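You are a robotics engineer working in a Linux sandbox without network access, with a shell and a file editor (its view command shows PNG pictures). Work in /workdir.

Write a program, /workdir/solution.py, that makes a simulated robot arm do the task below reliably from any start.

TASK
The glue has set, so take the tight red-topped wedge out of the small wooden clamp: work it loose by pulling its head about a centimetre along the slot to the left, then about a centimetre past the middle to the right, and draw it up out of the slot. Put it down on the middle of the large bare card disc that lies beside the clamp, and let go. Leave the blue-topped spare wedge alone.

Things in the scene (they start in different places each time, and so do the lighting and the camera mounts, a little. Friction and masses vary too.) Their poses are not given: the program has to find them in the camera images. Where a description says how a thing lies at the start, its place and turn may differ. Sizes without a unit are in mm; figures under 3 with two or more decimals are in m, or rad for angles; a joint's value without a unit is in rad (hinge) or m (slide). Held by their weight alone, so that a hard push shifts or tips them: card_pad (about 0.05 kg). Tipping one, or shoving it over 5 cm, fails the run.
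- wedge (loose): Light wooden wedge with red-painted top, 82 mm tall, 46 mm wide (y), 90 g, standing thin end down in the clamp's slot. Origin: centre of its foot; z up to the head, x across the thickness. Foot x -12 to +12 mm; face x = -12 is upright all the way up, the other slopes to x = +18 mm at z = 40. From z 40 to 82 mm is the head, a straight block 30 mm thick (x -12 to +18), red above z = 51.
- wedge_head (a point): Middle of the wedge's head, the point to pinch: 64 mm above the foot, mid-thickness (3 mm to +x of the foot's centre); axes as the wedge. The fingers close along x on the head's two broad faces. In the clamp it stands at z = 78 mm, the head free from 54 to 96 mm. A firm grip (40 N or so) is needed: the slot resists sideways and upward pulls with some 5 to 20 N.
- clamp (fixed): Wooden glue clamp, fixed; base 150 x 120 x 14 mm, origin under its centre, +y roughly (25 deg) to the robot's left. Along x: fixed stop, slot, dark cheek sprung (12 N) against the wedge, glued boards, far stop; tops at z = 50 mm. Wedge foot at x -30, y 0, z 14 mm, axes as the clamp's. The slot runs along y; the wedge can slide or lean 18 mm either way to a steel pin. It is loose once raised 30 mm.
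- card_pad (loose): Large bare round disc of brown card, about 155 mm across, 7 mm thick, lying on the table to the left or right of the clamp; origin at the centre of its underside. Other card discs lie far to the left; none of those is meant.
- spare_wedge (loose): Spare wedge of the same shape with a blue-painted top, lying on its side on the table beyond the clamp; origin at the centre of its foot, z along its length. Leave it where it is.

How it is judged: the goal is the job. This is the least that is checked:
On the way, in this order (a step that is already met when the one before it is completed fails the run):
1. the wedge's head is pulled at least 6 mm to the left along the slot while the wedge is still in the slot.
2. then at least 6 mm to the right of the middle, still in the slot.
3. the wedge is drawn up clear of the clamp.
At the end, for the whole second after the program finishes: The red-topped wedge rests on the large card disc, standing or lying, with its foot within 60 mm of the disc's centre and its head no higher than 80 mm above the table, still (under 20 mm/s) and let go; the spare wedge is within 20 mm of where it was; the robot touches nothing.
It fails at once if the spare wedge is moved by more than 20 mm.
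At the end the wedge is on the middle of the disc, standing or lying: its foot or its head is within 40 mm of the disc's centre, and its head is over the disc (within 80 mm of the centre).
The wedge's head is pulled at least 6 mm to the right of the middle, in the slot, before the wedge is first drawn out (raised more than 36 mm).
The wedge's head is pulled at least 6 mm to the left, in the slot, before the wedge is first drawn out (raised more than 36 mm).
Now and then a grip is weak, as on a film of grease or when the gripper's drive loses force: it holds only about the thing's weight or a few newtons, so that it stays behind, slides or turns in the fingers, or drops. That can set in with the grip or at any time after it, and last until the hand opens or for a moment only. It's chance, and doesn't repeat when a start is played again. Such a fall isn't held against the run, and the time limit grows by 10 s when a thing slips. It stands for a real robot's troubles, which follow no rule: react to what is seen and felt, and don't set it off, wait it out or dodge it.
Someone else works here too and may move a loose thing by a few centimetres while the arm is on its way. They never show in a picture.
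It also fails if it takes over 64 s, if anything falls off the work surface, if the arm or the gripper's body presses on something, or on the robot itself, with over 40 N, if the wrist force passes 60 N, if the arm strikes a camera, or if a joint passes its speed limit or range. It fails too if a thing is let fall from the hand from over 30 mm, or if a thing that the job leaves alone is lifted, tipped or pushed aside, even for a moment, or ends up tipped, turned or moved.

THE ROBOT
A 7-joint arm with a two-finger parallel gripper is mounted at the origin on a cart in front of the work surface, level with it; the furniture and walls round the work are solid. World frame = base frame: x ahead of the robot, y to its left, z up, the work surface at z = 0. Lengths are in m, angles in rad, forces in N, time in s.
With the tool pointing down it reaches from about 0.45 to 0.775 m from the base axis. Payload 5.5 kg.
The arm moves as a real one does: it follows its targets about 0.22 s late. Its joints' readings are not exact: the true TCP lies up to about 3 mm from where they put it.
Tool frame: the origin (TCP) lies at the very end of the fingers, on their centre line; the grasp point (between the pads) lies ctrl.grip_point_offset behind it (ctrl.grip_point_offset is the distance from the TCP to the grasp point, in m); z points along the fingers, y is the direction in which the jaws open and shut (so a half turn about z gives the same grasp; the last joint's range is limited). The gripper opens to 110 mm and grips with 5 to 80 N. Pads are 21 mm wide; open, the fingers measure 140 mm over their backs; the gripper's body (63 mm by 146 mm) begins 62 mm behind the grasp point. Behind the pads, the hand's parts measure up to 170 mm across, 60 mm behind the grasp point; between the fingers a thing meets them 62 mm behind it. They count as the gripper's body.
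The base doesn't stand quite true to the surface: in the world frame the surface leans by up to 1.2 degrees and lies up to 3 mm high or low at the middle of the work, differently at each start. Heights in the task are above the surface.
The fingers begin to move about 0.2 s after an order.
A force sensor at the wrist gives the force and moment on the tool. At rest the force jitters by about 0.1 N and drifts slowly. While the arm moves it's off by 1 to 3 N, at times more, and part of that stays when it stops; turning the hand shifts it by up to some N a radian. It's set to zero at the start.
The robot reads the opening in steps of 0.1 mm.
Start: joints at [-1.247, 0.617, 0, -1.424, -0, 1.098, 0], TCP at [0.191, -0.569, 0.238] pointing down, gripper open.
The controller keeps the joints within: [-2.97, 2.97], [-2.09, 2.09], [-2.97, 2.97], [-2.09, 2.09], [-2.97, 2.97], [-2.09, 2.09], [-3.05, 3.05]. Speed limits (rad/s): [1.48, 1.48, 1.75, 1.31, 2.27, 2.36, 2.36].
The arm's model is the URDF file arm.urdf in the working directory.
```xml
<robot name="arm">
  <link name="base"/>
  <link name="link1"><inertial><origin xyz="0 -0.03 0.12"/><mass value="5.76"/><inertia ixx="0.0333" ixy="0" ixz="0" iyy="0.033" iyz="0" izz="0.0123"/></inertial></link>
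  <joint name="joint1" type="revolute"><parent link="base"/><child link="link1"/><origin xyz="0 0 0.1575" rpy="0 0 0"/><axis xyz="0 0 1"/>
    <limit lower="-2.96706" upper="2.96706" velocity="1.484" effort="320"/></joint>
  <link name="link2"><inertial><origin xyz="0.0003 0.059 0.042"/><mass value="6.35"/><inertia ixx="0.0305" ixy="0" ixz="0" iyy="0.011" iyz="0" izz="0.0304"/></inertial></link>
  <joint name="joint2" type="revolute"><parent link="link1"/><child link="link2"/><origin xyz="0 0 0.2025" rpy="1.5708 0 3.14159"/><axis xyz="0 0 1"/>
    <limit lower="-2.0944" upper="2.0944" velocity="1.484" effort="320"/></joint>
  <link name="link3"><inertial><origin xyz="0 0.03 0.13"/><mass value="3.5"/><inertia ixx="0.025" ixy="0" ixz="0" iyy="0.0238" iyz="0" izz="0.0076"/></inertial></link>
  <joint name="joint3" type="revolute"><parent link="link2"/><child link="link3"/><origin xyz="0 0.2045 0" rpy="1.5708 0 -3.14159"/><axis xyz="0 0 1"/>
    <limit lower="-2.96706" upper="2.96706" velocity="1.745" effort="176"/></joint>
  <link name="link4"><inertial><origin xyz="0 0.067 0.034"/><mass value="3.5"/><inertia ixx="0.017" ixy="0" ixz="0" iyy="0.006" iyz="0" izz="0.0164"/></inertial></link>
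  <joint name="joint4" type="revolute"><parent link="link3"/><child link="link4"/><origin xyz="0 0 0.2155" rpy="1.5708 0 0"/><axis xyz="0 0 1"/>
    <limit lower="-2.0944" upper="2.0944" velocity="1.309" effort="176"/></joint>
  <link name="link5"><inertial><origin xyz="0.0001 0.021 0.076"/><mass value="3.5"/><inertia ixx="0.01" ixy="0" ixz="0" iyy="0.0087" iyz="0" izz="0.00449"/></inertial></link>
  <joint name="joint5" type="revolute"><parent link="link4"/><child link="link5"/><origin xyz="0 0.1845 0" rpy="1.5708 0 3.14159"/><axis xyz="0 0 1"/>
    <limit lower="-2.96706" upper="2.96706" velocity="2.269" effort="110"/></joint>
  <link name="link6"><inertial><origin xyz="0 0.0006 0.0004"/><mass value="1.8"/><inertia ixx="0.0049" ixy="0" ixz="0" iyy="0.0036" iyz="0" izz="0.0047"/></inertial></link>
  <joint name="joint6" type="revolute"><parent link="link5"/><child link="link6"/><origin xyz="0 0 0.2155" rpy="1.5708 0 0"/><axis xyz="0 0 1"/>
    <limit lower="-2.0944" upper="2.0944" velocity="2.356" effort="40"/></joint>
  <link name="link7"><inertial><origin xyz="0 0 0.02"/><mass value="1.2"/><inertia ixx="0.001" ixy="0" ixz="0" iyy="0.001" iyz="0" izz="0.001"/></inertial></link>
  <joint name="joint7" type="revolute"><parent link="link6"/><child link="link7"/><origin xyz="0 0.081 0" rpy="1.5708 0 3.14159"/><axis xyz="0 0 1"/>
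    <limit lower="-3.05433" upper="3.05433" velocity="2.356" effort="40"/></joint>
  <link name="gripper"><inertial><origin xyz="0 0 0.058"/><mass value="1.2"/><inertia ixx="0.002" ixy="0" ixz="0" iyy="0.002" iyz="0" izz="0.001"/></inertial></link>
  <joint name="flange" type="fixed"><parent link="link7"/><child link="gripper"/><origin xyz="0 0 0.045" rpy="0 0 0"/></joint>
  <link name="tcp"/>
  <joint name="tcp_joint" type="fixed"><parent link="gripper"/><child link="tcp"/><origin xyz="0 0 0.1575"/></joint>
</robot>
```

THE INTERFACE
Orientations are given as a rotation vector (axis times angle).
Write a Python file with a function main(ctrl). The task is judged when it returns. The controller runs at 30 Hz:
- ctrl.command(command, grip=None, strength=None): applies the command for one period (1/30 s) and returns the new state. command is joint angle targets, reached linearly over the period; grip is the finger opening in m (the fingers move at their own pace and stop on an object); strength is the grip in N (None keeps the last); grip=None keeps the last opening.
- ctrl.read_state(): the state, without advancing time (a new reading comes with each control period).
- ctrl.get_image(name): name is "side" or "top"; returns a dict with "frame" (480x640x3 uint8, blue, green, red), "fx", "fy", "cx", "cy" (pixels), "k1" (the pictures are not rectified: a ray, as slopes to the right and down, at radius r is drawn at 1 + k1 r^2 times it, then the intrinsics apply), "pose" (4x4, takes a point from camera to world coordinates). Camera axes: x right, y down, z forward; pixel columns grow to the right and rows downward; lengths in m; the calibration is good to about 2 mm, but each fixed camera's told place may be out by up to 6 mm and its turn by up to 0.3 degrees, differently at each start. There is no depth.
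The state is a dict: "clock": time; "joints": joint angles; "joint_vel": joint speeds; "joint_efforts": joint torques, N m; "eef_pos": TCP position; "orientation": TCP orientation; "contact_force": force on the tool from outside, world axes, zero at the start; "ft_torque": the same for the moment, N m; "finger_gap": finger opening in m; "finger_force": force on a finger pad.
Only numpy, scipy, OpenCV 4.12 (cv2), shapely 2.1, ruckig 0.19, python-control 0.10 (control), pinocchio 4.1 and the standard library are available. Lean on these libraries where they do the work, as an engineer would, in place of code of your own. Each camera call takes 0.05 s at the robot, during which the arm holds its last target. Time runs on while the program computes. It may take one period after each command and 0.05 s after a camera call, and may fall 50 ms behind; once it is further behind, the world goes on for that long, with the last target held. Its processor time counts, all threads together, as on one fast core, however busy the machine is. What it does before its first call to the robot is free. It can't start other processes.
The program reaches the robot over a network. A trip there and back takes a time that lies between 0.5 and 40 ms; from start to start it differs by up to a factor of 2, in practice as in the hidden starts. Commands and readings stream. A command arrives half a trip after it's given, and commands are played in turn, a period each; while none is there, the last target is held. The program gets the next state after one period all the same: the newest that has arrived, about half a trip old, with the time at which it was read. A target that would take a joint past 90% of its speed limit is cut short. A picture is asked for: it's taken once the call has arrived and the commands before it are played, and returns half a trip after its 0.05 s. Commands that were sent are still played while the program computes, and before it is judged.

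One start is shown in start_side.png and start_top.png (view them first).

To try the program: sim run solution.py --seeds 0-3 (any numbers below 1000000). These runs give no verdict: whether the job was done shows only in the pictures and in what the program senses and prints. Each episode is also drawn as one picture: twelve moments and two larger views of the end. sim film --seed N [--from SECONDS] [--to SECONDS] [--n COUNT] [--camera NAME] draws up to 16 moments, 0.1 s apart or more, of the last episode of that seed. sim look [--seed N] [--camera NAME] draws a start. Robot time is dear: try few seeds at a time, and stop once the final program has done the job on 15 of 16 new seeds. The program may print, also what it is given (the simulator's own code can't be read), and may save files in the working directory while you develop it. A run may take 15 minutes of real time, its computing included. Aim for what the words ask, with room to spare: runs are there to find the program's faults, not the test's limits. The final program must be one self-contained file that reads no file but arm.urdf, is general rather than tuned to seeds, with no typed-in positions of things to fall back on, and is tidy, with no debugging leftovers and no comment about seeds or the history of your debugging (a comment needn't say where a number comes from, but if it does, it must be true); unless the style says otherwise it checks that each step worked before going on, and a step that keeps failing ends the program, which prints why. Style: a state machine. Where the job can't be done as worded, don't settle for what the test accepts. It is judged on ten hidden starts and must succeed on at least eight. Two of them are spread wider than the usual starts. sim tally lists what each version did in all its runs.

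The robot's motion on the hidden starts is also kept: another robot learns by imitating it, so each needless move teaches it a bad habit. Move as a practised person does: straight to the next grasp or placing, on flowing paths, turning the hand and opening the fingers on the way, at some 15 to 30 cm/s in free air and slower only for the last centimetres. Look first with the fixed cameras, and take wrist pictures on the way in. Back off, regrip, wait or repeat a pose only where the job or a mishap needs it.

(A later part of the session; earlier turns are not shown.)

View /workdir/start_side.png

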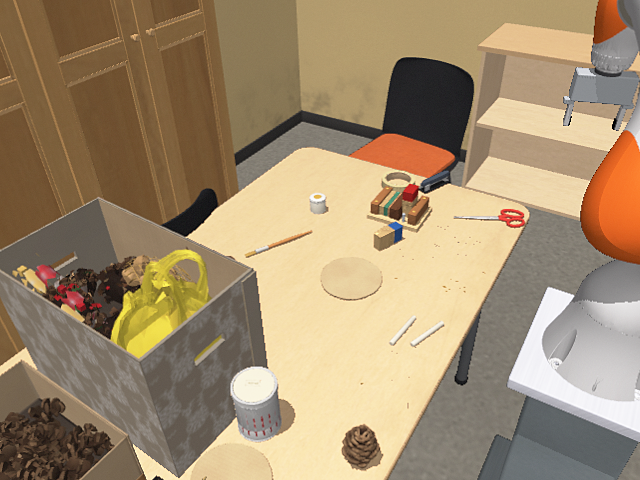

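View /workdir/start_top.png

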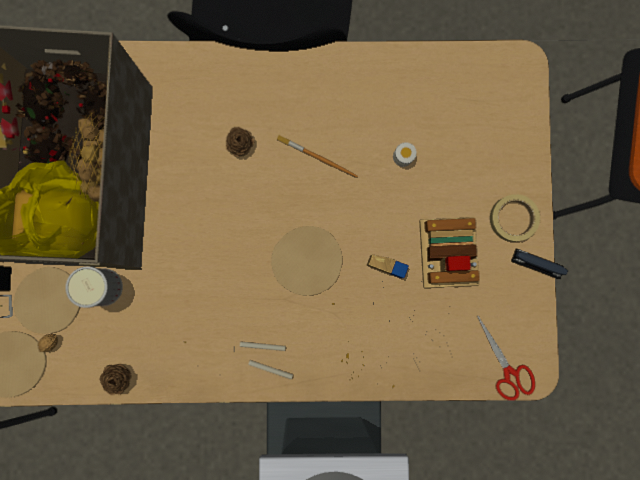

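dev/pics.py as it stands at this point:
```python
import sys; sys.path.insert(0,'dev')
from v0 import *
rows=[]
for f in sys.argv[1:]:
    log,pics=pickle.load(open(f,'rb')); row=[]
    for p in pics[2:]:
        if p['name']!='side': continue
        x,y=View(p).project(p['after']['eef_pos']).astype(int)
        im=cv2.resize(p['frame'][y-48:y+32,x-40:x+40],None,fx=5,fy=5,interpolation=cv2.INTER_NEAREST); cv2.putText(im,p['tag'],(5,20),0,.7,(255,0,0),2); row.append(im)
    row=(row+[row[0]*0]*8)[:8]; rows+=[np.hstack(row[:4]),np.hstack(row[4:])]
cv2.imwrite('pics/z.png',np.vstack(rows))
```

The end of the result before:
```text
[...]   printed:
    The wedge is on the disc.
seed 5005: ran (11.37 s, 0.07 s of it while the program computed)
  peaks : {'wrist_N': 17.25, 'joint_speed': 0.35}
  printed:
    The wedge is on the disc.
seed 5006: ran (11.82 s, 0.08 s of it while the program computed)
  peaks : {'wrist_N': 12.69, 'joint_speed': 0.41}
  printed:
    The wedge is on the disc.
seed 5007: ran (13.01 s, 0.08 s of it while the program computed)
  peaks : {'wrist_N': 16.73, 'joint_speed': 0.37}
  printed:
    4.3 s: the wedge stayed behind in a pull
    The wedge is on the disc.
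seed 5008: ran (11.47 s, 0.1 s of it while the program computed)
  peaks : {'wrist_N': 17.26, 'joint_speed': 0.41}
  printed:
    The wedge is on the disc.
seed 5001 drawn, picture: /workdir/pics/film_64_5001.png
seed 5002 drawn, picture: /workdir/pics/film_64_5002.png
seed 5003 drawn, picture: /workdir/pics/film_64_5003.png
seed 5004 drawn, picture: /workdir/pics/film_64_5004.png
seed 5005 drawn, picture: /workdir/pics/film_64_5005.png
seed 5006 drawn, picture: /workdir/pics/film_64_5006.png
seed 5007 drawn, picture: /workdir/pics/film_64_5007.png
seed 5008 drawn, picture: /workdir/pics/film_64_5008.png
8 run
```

```bash
cd /workdir; sim run solution.py --seeds 5009-5016 | sed 's/(forces smoothed.*limit)//' | grep -v drawn; python3 - <<'E'
import cv2,glob,numpy as np
T=[]
for s in range(5001,5017):
    im=cv2.imread(glob.glob(f'pics/film_*_{s}.png')[0])[675:,600:]; t=cv2.resize(im[130:370,200:520],None,fx=1.5,fy=1.5,interpolation=cv2.INTER_CUBIC); cv2.putText(t,str(s),(5,22),0,.8,(255,255,255),2); T.append(t)
cv2.imwrite('pics/z.png',np.vstack([np.hstack(T[i:i+4]) for i in range(0,16,4)]))
E
```

View /workdir/pics/z.png

```text
seed 5009: ran (11.81 s, 0.09 s of it while the program computed)
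  peaks : {'wrist_N': 18.29, 'joint_speed': 0.41}; upsets: ['card_pad was moved 29 mm at 7.1 s']
  printed:
    The wedge is on the disc.
seed 5010: ran (11.12 s, 0.09 s of it while the program computed)
  peaks : {'wrist_N': 16.75, 'joint_speed': 0.42}; upsets: ['card_pad was moved 34 mm at 6.4 s']
  printed:
    The wedge is on the disc.
seed 5011: ran (12.09 s, 0.11 s of it while the program computed)
  peaks : {'wrist_N': 17.86, 'joint_speed': 0.42}
  printed:
    The wedge is on the disc.
seed 5012: ran (12.67 s, 0.08 s of it while the program computed)
  peaks : {'wrist_N': 11.43, 'joint_speed': 0.53}
  printed:
    The wedge is on the disc.
seed 5013: ran (12.83 s, 0.06 s of it while the program computed)
  peaks : {'wrist_N': 17.77, 'joint_speed': 0.42}; upsets: ['card_pad was moved 25 mm at 2.5 s']
  printed:
    The wedge is on the disc.
seed 5014: ran (11.9 s, 0.07 s of it while the program computed)
  peaks : {'wrist_N': 10.65, 'joint_speed': 0.42}
  printed:
    The wedge is on the disc.
seed 5015: ran (11.16 s, 0.1 s of it while the program computed)
  peaks : {'wrist_N': 16.51, 'joint_speed': 0.41}; upsets: ['card_pad was moved 31 mm at 6.7 s']
  printed:
    The wedge is on the disc.
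seed 5016: ran (11.43 s, 0.07 s of it while the program computed)
  peaks : {'wrist_N': 19.43, 'joint_speed': 0.33}; upsets: ['card_pad was moved 24 mm at 7.0 s']
  printed:
    The wedge is on the disc.
8 run
```

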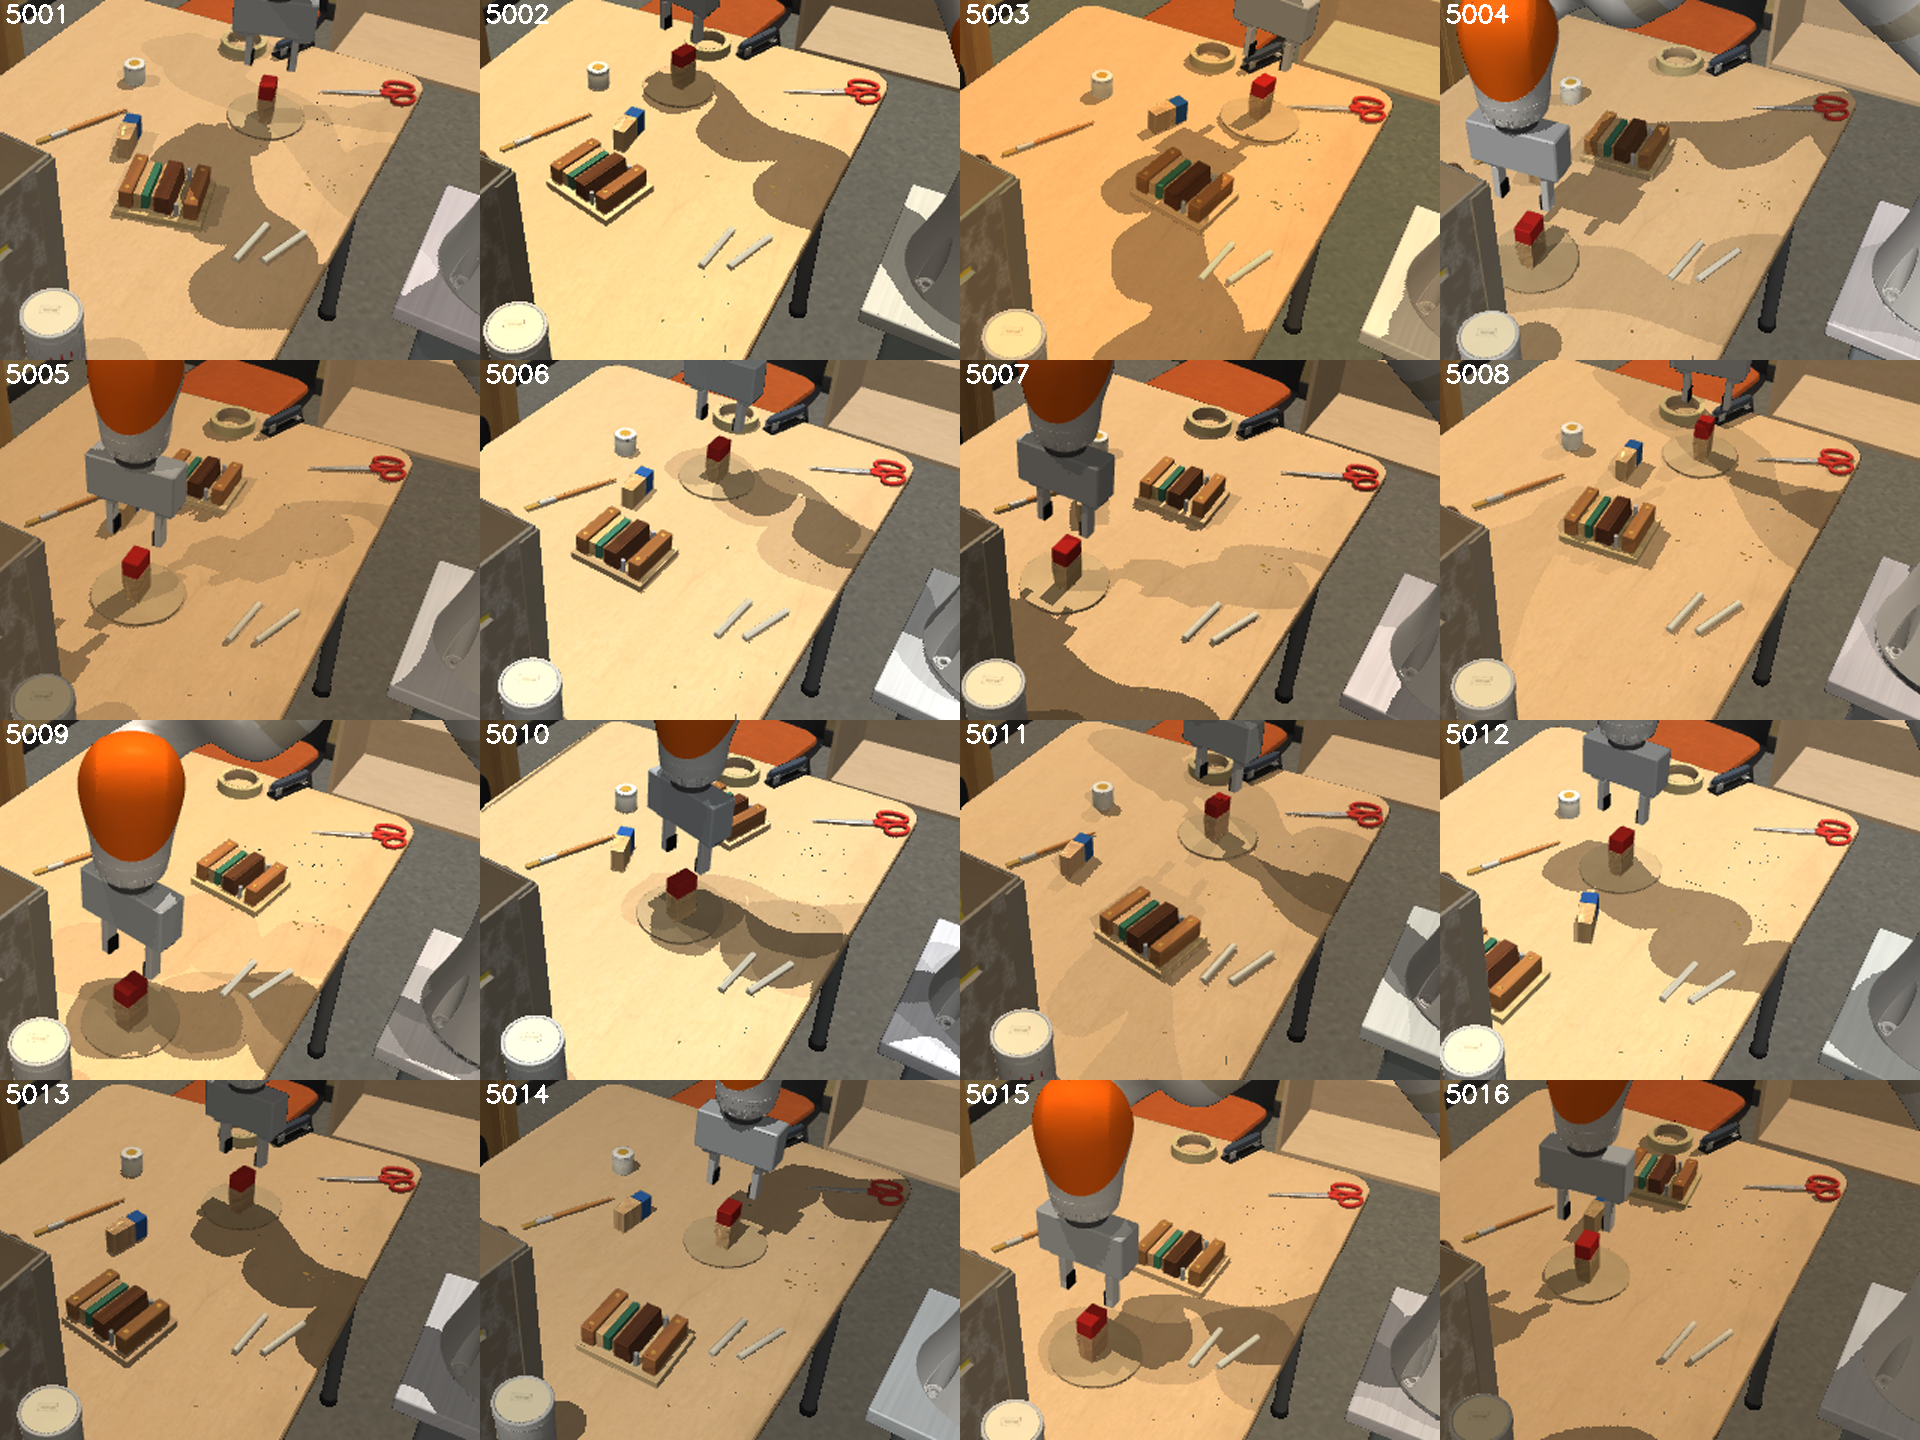

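```bash
cd /workdir; sim tally | cut -c1-220; grep -nE "open\(|print\(|seed|debug" solution.py; wc -l solution.py
```

```text
versions 1-1: 4 runs
version 2, dev/cap.py: 12 runs, on seeds 11,15,17,20,22,24-25,31-32,34,37-38; peak wrist force 0 N, highest fall 0 mm, largest shift of a thing to be left alone 0 mm
version 3, dev/exp1.py: 2 runs, on seeds 0,3; peak wrist force 63 N, highest fall 0 mm, largest shift of a thing to be left alone 0 mm
version 4, dev/run.py: 4 runs, on seeds 0-3; peak wrist force 50 N, highest fall 0 mm, largest shift of a thing to be left alone 0 mm
version 5, dev/run.py: 8 runs, on seeds 4-11; peak wrist force 18 N, highest fall 0 mm, largest shift of a thing to be left alone 0 mm
version 6, dev/run.py: 2 runs, on seeds 12-13; peak wrist force 36 N, highest fall 171 mm, largest shift of a thing to be left alone 0 mm
version 7, dev/run.py: 3 runs, on seeds 12,22,34; peak wrist force 16 N, highest fall 0 mm, largest shift of a thing to be left alone 0 mm
version 8, dev/run.py: 4 runs, on seeds 14-17; peak wrist force 19 N, highest fall 23 mm, largest shift of a thing to be left alone 0 mm
version 9, dev/run.py: 4 runs, on seeds 18-21; peak wrist force 17 N, highest fall 51 mm, largest shift of a thing to be left alone 0 mm
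version 10, dev/run.py: 4 runs, on seeds 23-26; peak wrist force 68 N, highest fall 52 mm, largest shift of a thing to be left alone 0 mm
version 11, dev/run.py: 6 runs, on seeds 52,73,76,90,94,100; peak wrist force 18 N, highest fall 0 mm, largest shift of a thing to be left alone 0 mm
version 12, dev/run.py: 3 runs, on seeds 25,27-28; peak wrist force 16 N, highest fall 59 mm, largest shift of a thing to be left alone 0 mm
version 13, solution.py as it stands: 16 runs, on seeds 5001-5016; peak wrist force 19 N, highest fall 0 mm, largest shift of a thing to be left alone 0 mm
554:        print(f"{self.arm.state['clock']:.1f} s: {trouble}")
925:        print(f"Gave up: {failure}.")
927:        print("The wedge is on the disc.")
927 solution.py
```

```bash
cd /workdir; grep -E "^\s*(def|class) " solution.py | sort | uniq -d; sed -n 1,385p solution.py
```

```text
    def __init__(self, ctrl):
"""Work the red-topped wedge out of the glue clamp and put it on the card disc.

The job is a state machine (class Job): every state does one step, checks it with the cameras,
the fingers or the wrist sensor, and names the next state. Lengths are in m, forces in N.
"""
import itertools
from collections import Counter, deque, namedtuple

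import cv2
import numpy as np
import pinocchio as pin
import ruckig
from scipy.optimize import least_squares
from scipy.spatial.transform import Rotation

DT = 1 / 30
PICTURE_TIME = 0.05
UP = np.array([0.0, 0.0, 1.0])
FLAT = np.array([1.0, 1.0, 0.0])


def box(low, high):
    """The eight corners of a box."""
    return np.array(list(itertools.product(*zip(low, high))))


# The wedge, in its own axes about the middle of its head.
WEDGE_SIZE = np.array([0.030, 0.046, 0.082])
WEDGE = box((-0.015, -0.023, -0.064), (0.015, 0.023, 0.018))
RED_PART = box((-0.0143, -0.0222, -0.0113), (0.0143, 0.0222, 0.0162))  # as it shows in the pictures
WOOD_PART = box((-0.0143, -0.0222, -0.064), (0.0143, 0.0222, -0.0113))
WOOD_INSIDE = np.array(list(itertools.product((-0.008, 0, 0.008), (-0.015, 0, 0.015), (-0.058, -0.048, -0.038))))
MIDDLE = np.array([0.0, 0.0, -0.021])  # where it balances
FOOT = np.array([0.0, 0.0, -0.064])

# The clamp, in its own axes.
HEAD_IN_SLOT = np.array([-0.027, 0.0, 0.078])
SCREWS = np.array([[x, y, 0.051] for x in (-0.054, 0.0575) for y in (-0.038, 0.038)])
GREEN_BOARD = np.array([[0.025, y, 0.050] for y in np.linspace(-0.04, 0.04, 17)])
CLAMP_BLOCKS = [((-0.075, -0.060, 0.0), (0.075, 0.060, 0.014)), ((-0.066, -0.052, 0.0), (0.069, 0.052, 0.050))]
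SLOT_DEPTH = 0.036

DISC_RADIUS = 0.0775
DISC_THICKNESS = 0.007
WORK_AREA = np.array([[0.30, -0.45], [0.85, 0.45]])  # the part of the table that is searched

FREE_SPEED = 0.28
PULL_SPEED = 0.04
LOOK_SPEED = 0.09  # on the way down, at the last look at the disc
TOUCH_SPEED = 0.025
INNER_REACH = 0.45  # paths stay this far from the base axis

LIGHT_GRIP = 6.0  # slips before a contact can overload the wrist
FIRM_GRIP = 45.0
FINGER_ROOM = 0.018  # on each side of the wedge, with the fingers open
PAD_HOLD = 0.030  # how far the wedge can slide down before it leaves the pads
PULL = 0.0115  # of the head, to each side of the middle
PULL_ENOUGH = 0.0075  # the least that has to be seen
TOUCH_FORCE = 4.5
SLOT_DRAG = 3.5  # the least that is felt while the wedge slides in the slot
CARRY_HEIGHT = 0.100  # of the wedge's lowest point above the table
LOOK_HEIGHT = 0.040  # likewise, above the disc
HEIGHT_DOUBT = 0.008  # of the disc, as the table leans
MAX_MISFIT = 0.4
MAX_TRIES = 5


class Failure(Exception):
    """The job cannot go on."""


class Pose(namedtuple("Pose", "pos rot")):
    """A position and a rotation matrix."""

    def to_world(self, points):
        return self.pos + points @ self.rot.T

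    def to_local(self, points):
        return (points - self.pos) @ self.rot

    def carrying(self, local):
        return Pose(self.to_world(local.pos), self.rot @ local.rot)

    def relative_to(self, frame):
        return Pose(frame.to_local(self.pos), frame.rot.T @ self.rot)

    def shifted(self, offset):
        return Pose(self.pos + offset, self.rot)


def turn(rotvec):
    return Rotation.from_rotvec(rotvec).as_matrix()


def unit(vector):
    return vector / np.linalg.norm(vector, axis=-1, keepdims=True)


def level_distance(a, b):
    return np.linalg.norm((a - b) * FLAT)


def underside(wedge):
    """The height of the wedge's lowest corner."""
    return wedge.to_world(WEDGE)[:, 2].min()


def levelling(wedge):
    """The smallest turn, as a rotation vector, that lays one of the wedge's faces flat."""
    axis = wedge.rot[:, np.abs(wedge.rot[2]).argmax()]
    return Rotation.align_vectors(UP, axis * np.sign(axis[2]))[0].as_rotvec()


# ------------------------------------------------------------------------------------- seeing

Outline = namedtuple("Outline", "view pixels hidden")


class View:
    """One picture with its camera model; `shift` corrects the camera's told place."""

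    def __init__(self, picture, shift=0.0):
        self.image = picture["frame"].astype(np.float32)
        self.focal = np.array([picture["fx"], picture["fy"]])
        self.centre = np.array([picture["cx"], picture["cy"]])
        self.k1 = picture["k1"]
        pose = np.asarray(picture["pose"])
        self.camera = Pose(pose[:3, 3] + shift, pose[:3, :3])
        b, g, r = cv2.split(self.image)
        self.redness = (r - 2 * g + b) / (r + 20) * (r > 1.3 * b)
        self.paint = self.redness * (g - b < 0.17 * (r + 20))  # red, but not orange

    def project(self, points):
        local = self.camera.to_local(points)
        slope = local[..., :2] / local[..., 2:]
        return slope * (1 + self.k1 * (slope ** 2).sum(-1, keepdims=True)) * self.focal + self.centre

    def lift(self, pixels, z):
        """The points at height z that are seen at these pixels."""
        slope = drawn = (np.asarray(pixels) - self.centre) / self.focal
        for _ in range(4):
            slope = drawn / (1 + self.k1 * (slope ** 2).sum(-1, keepdims=True))
        ray = np.concatenate([slope, np.ones_like(slope[..., :1])], -1) @ self.camera.rot.T
        return self.camera.pos + ray * (z - self.camera.pos[2]) / ray[..., 2:]

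    def sample(self, channel, grid):
        """The values of an image channel at a 2-D grid of world points."""
        return cv2.remap(channel, self.project(grid).astype(np.float32), None, cv2.INTER_LINEAR)

    def patches(self, mask, z):
        """The middles, taken at height z, of the mask's head-sized patches in the work area."""
        mask = cv2.morphologyEx(mask.astype(np.uint8), cv2.MORPH_OPEN, np.ones((5, 5)))
        _, _, stats, centres = cv2.connectedComponentsWithStats(mask)
        area = stats[:, cv2.CC_STAT_AREA]
        points = self.lift(centres[(area > 70) & (area < 1000)], z)
        return points[((points[:, :2] > WORK_AREA[0]) & (points[:, :2] < WORK_AREA[1])).all(1)]

    def red_outline(self, point, radius=28, zoom=4):
        """The outline of the red patch near a world point, or None if there is none.

        Where it borders on the grey hand it is marked hidden: the patch may go on behind.
        """
        middle = np.round(self.project(point))
        red, colour = (cv2.getRectSubPix(channel, (2 * radius + 1,) * 2, tuple(middle))
                       for channel in (self.paint, self.image))
        level = np.sort(cv2.blur(red, (3, 3)), axis=None)[-30]
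        cross = cv2.getStructuringElement(cv2.MORPH_CROSS, (3, 3))
        mask = cv2.morphologyEx((red > max(0.19, 0.4 * level)).astype(np.uint8), cv2.MORPH_OPEN, cross)
        inner, outer = cv2.erode(mask, cross), 1 - cv2.dilate(mask, np.ones((3, 3)))

        # The edge lies where the colour is half way between those just inside and just outside.
        paint, behind = (cv2.GaussianBlur(colour * part[..., None], (11, 11), 1.0)
                         / (cv2.GaussianBlur(part.astype(np.float32), (11, 11), 1.0)[..., None] + 1e-12)
                         for part in (inner, outer))
        share = ((colour - behind) * (paint - behind)).sum(2) / (((paint - behind) ** 2).sum(2) + 1)
        mask = (cv2.resize(np.clip(share, inner, 1 - outer), None, fx=zoom, fy=zoom) > 0.5).astype(np.uint8)
        contours, _ = cv2.findContours(mask, cv2.RETR_EXTERNAL, cv2.CHAIN_APPROX_NONE)
        contours = [c for c in contours if cv2.contourArea(c) > 50 * zoom ** 2]
        if level < 0.22 or not contours:
            return None
        nearest = max(contours, key=lambda c: cv2.pointPolygonTest(c, (radius * zoom,) * 2, True))
        pixels = (nearest[::zoom, 0] + 0.5) / zoom - 0.5
        column, row = np.round(pixels).astype(int).T
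        b, g, r = behind[row, column].T
        return Outline(self, pixels + middle - radius, (r - b < 0.2 * r + 6) & (g - r < 0.1 * g + 6))


def outside(pixels, corners):
    """How far pixels lie outside the convex hull of some corners (negative inside)."""
    hull = corners[cv2.convexHull(corners.astype(np.float32), returnPoints=False)[:, 0]]
    normals = unit(np.roll(hull, -1, axis=0) - hull)[:, ::-1] * [1, -1]
    return (pixels @ normals.T - (hull * normals).sum(1)).max(1)


def outline_error(outline, wedge):
    """How far (in pixels) each outline point lies outside the red that a wedge at this pose shows."""
    view, pixels, hidden = outline
    error = outside(pixels, view.project(wedge.to_world(RED_PART)))
    if wedge.to_local(view.camera.pos)[2] < 0:  # the bare wood is in front
        error = np.maximum(error, -outside(pixels, view.project(wedge.to_world(WOOD_PART))))
    return np.where(hidden, np.maximum(error, 0), error)


def outline_misfit(outlines, wedge):
    """Roughly the share of the outlines that a wedge at this pose leaves unexplained."""
    errors = np.concatenate([outline_error(outline, wedge) for outline in outlines])
    return np.minimum(errors ** 2 / 4, 1).mean()


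def fit_wedge(outlines, guess, axes, slide, twist):
    """Fit the wedge's pose to red outlines; returns it and the misfit.

    The guess may be out by about `slide` along, and `twist` about, the three `axes`.
    """
    def moved(u):
        return Pose(guess.pos + axes @ (u[:3] * slide), pin.exp3(axes @ (u[3:] * twist)) @ guess.rot)

    def residuals(u):
        wedge = moved(u)
        errors = np.concatenate([outline_error(outline, wedge) for outline in outlines])
        return np.r_[errors / (1 + errors ** 2) ** 0.35, u]

    wedge = moved(least_squares(residuals, np.zeros(6), method="lm", x_scale=1.0, ftol=1e-3, max_nfev=150).x)
    return wedge, outline_misfit(outlines, wedge)


def track_wedge(view, guess, axes, slide, twist):
    """The wedge's pose near a guess, from one view; None if it is not seen there."""
    outline = view.red_outline(guess.pos)
    if outline is None:
        return None
    wedge, misfit = fit_wedge([outline], guess, axes, slide, twist)
    return wedge if misfit < MAX_MISFIT else None


def triangulate(views, points, z, z_doubt):
    """Where the cameras' lines of sight through `points` meet, given that the height is about z.

    Also returns by how much each line misses that place.
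    """
    across = [np.eye(3) - np.outer(ray, ray) for ray in unit(np.array(points) - [v.camera.pos for v in views])]
    weight = (0.004 / z_doubt) ** 2
    place = np.linalg.solve(sum(across) + weight * np.outer(UP, UP),
                            sum(a @ p for a, p in zip(across, points)) + weight * z * UP)
    return place, [a @ (place - p) for a, p in zip(across, points)]


def find_clamp(top):
    """The clamp's pose in the top view, or None: a red patch with the green board beside it."""
    _, g, r = cv2.split(top.image)
    greenness = (g - r) / (g + 20)
    turns = turn(np.outer(np.radians(np.arange(-80, 81)), UP))
    found = []
    for head in top.patches(top.paint > 0.3, HEAD_IN_SLOT[2] + 0.015):
        origins = (head - turns @ HEAD_IN_SLOT) * FLAT
        board = origins[:, None] + GREEN_BOARD @ turns.transpose(0, 2, 1)
        score = cv2.blur(top.sample(greenness, board).mean(1), (1, 7)).ravel()
        found.append((score.max(), Pose(origins[score.argmax()], turns[score.argmax()])))
    score, rough = max(found, key=lambda item: item[0], default=(0, None))
    if score < 0.1:
        return None

    # The four brass screws, spots less red than the wood round them, fix the pose finely.
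    wood = np.minimum(top.redness, 0.1)
    spots = cv2.GaussianBlur(wood, (0, 0), 2.0) - cv2.GaussianBlur(wood, (0, 0), 1.0)
    steps = np.arange(-16, 17) * 0.0005
    origins = rough.pos + np.array(list(itertools.product(steps, steps, [0.0])))
    turns = turn(np.outer(np.radians(np.arange(-16, 17) * 0.25), UP)) @ rough.rot
    score = np.array([top.sample(spots, origins[:, None] + SCREWS @ rot.T).sum(1) for rot in turns])
    return Pose(origins[score.max(0).argmax()], turns[score.max(1).argmax()])


def find_disc(view, area, z, cell=0.002):
    """The disc's centre within `area`, taken at height z; None if too little of its rim is seen."""
    margin = int(DISC_RADIUS / cell) + 6
    x, y = (np.arange(low - margin * cell, high + margin * cell, cell) for low, high in np.transpose(area))
    grid = np.stack(np.broadcast_arrays(x[None], y[:, None], z), -1)
    patch = view.sample(view.image, grid)
    shade = cv2.GaussianBlur(np.log(patch + 10), (0, 0), 0.8)
    gx, gy = cv2.Sobel(shade, -1, 1, 0, scale=1 / 8), cv2.Sobel(shade, -1, 0, 1, scale=1 / 8)

    # The rim is a faint step or a thin dark line with brown on both sides. That sets it apart
    # from the arm's round links and from their round shadows, which are strong steps.
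    b, g, r = cv2.split(patch)
    brown = cv2.erode(((r > 1.15 * b) & (r < 1.55 * g)).astype(np.float32), np.ones((3, 3)))
    window = np.ones((7, 7))
    step = cv2.morphologyEx(cv2.morphologyEx(shade[..., 1], cv2.MORPH_CLOSE, window), cv2.MORPH_GRADIENT, window)
    usable = brown / (1 + (step / 0.2) ** 4)
    weight = usable / ((gx * gx + gy * gy).sum(2) + 0.008 ** 2)

    # Edges score by how well they run along a ring of the disc's size; like edges inside count against.
    dx, dy = np.meshgrid(*[np.arange(-margin, margin + 1) * cell] * 2)
    rim, inside = (np.exp(-0.5 * ((np.hypot(dx, dy) - radius) / width) ** 2)
                   for radius, width in ((DISC_RADIUS, 0.002), (DISC_RADIUS - 0.014, 0.003)))
    ring, angle = rim / rim.sum() - 0.5 * inside / inside.sum(), 2 * np.arctan2(dy, dx)
    score = (cv2.filter2D(weight * (gx * gx - gy * gy).sum(2), -1, ring * np.cos(angle))
             + cv2.filter2D(weight * 2 * (gx * gy).sum(2), -1, ring * np.sin(angle)))
    score /= np.maximum(cv2.filter2D(usable, -1, rim / rim.sum()), 0.5)  # half the rim may be hidden
    inner = np.s_[margin:-margin, margin:-margin]
    best = np.unravel_index(score[inner].argmax(), score[inner].shape)
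    return grid[inner][best] if score[inner][best] > 0.37 else None


def around(point, distance):
    return point[:2] + np.array([[-distance], [distance]])


def change_map(view, before):
    """For each pixel, how surely (0 to 1) it differs from an earlier view, and its log ratio to that."""
    ratio = cv2.GaussianBlur(np.log((view.image + 15) / (before.image + 15)), (0, 0), 0.7)
    return np.minimum(np.abs(ratio).max(2) / 0.07, 1), ratio


def wood_evidence(view, change, ratio, wedge):
    """How well (0 to 1) the changes in a view fill and outline the bare wood of a wedge at this pose."""
    fill = view.sample(change, wedge.to_world(WOOD_INSIDE)[None]).mean()
    corners = view.project(wedge.to_world(WEDGE))
    order = cv2.convexHull(corners.astype(np.float32), returnPoints=False)[:, 0]
    share = np.linspace(0.1, 0.9, 8)[:, None, None]
    first, second = order, np.roll(order, -1)
    points = corners[first] + share * (corners[second] - corners[first])
    bare = (WEDGE[first] + share * (WEDGE[second] - WEDGE[first]))[..., 2] < -0.015
    normals = np.broadcast_to(unit(corners[second] - corners[first])[:, ::-1] * [1, -1], points.shape)
    across = points[bare][:, None] + np.arange(-2.5, 3)[:, None] * normals[bare][:, None]
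    profile = cv2.remap(ratio, across.astype(np.float32), None, cv2.INTER_LINEAR)
    steps = np.abs(profile[:, 2:] - profile[:, :-2]).max((1, 2))
    return (fill + np.minimum(steps / 0.1, 1).mean()) / 2


def find_fallen_wedge(views, first_views, clamp):
    """The wedge's pose, however it lies, from the top and side views; None if it is not found.

    Poses fitted to the red outlines are ranked by their misfit, by how well their bare wood
    matches what has changed since the first views, and by whether a wedge could rest like that.
    """
    (top, side), table = views, clamp.pos[2]
    changes = [change_map(view, before) for view, before in zip(views, first_views)]
    starts = Rotation.create_group("O").as_matrix()
    starts = starts[starts[:, :, 0].sum(1) > 0]  # the other half look the same
    starts = np.concatenate([turn(yaw * UP) @ starts for yaw in np.radians([0, 30, 60])])
    found = []
    for patch in top.patches(top.paint > 0.3, table + 0.03):
        sight_line = top.lift(top.project(patch), table + np.arange(0.012, 0.13, 0.003)[:, None])
        red = cv2.blur(side.sample(side.paint, sight_line[None]), (7, 1)).ravel()
        point = sight_line[red.argmax()] if red.max() > 0.22 else patch - 0.01 * UP
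        outlines = [outline for outline in (view.red_outline(point) for view in views) if outline]
        for rot in starts if outlines else ():
            wedge, _ = fit_wedge(outlines, Pose(point, rot), np.eye(3), 0.008, 0.5)
            flat = np.linalg.norm(levelling(wedge)) < 0.2
            if flat:
                wedge = Pose(wedge.pos, turn(levelling(wedge)) @ wedge.rot)
            height = underside(wedge) - table
            highest = 0.06 if level_distance(wedge.pos, clamp.pos) < 0.13 else 0.012
            unlikely = 0.1 * (not flat) + 20 * abs(height - np.clip(height, -0.005, highest))
            wood = np.mean([wood_evidence(view, *change, wedge) for view, change in zip(views, changes)])
            found.append((wood - outline_misfit(outlines, wedge) - unlikely, wedge))
    score, wedge = max(found, key=lambda item: item[0], default=(0, None))
    return wedge if score > 0.25 else None


# ------------------------------------------------------------------------------------- moving

def rounded(points, blend=0.13):
    """A path along a polyline with its corners rounded."""
    t = np.linspace(0, 1, 25)[:, None]
    path = points[0][None]
    for i in range(1, len(points) - 1):
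        corner, ends = points[i], []
        for j in (i - 1, i + 1):
            leg = points[j] - corner
            share = 1.0 if j in (0, len(points) - 1) else 0.5
            ends.append(corner + leg * min(share, blend / (np.linalg.norm(leg) + 1e-9)))
        straight = path[-1] + t * (ends[0] - path[-1])
        bend = (1 - t) ** 2 * ends[0] + 2 * t * (1 - t) * corner + t ** 2 * ends[1]
        path = np.vstack([path, straight, bend])
    return np.vstack([path, points[-1]])


def arch(start, goal, height, leave=0.0, enter=0.0):
    """A path over `height` that leaves and arrives upright, bowed out if it would pass too near the base."""
    first, last = start + leave * UP, goal + enter * UP
    corners = [point * FLAT + max(height, point[2]) * UP for point in (first, last)]
    path = np.vstack([start, rounded([first, *corners, last]), goal])
    radius = np.hypot(path[:, 0], path[:, 1])
    along = np.linalg.norm((path - start) * FLAT, axis=1) / (level_distance(start, goal) + 1e-9)
```

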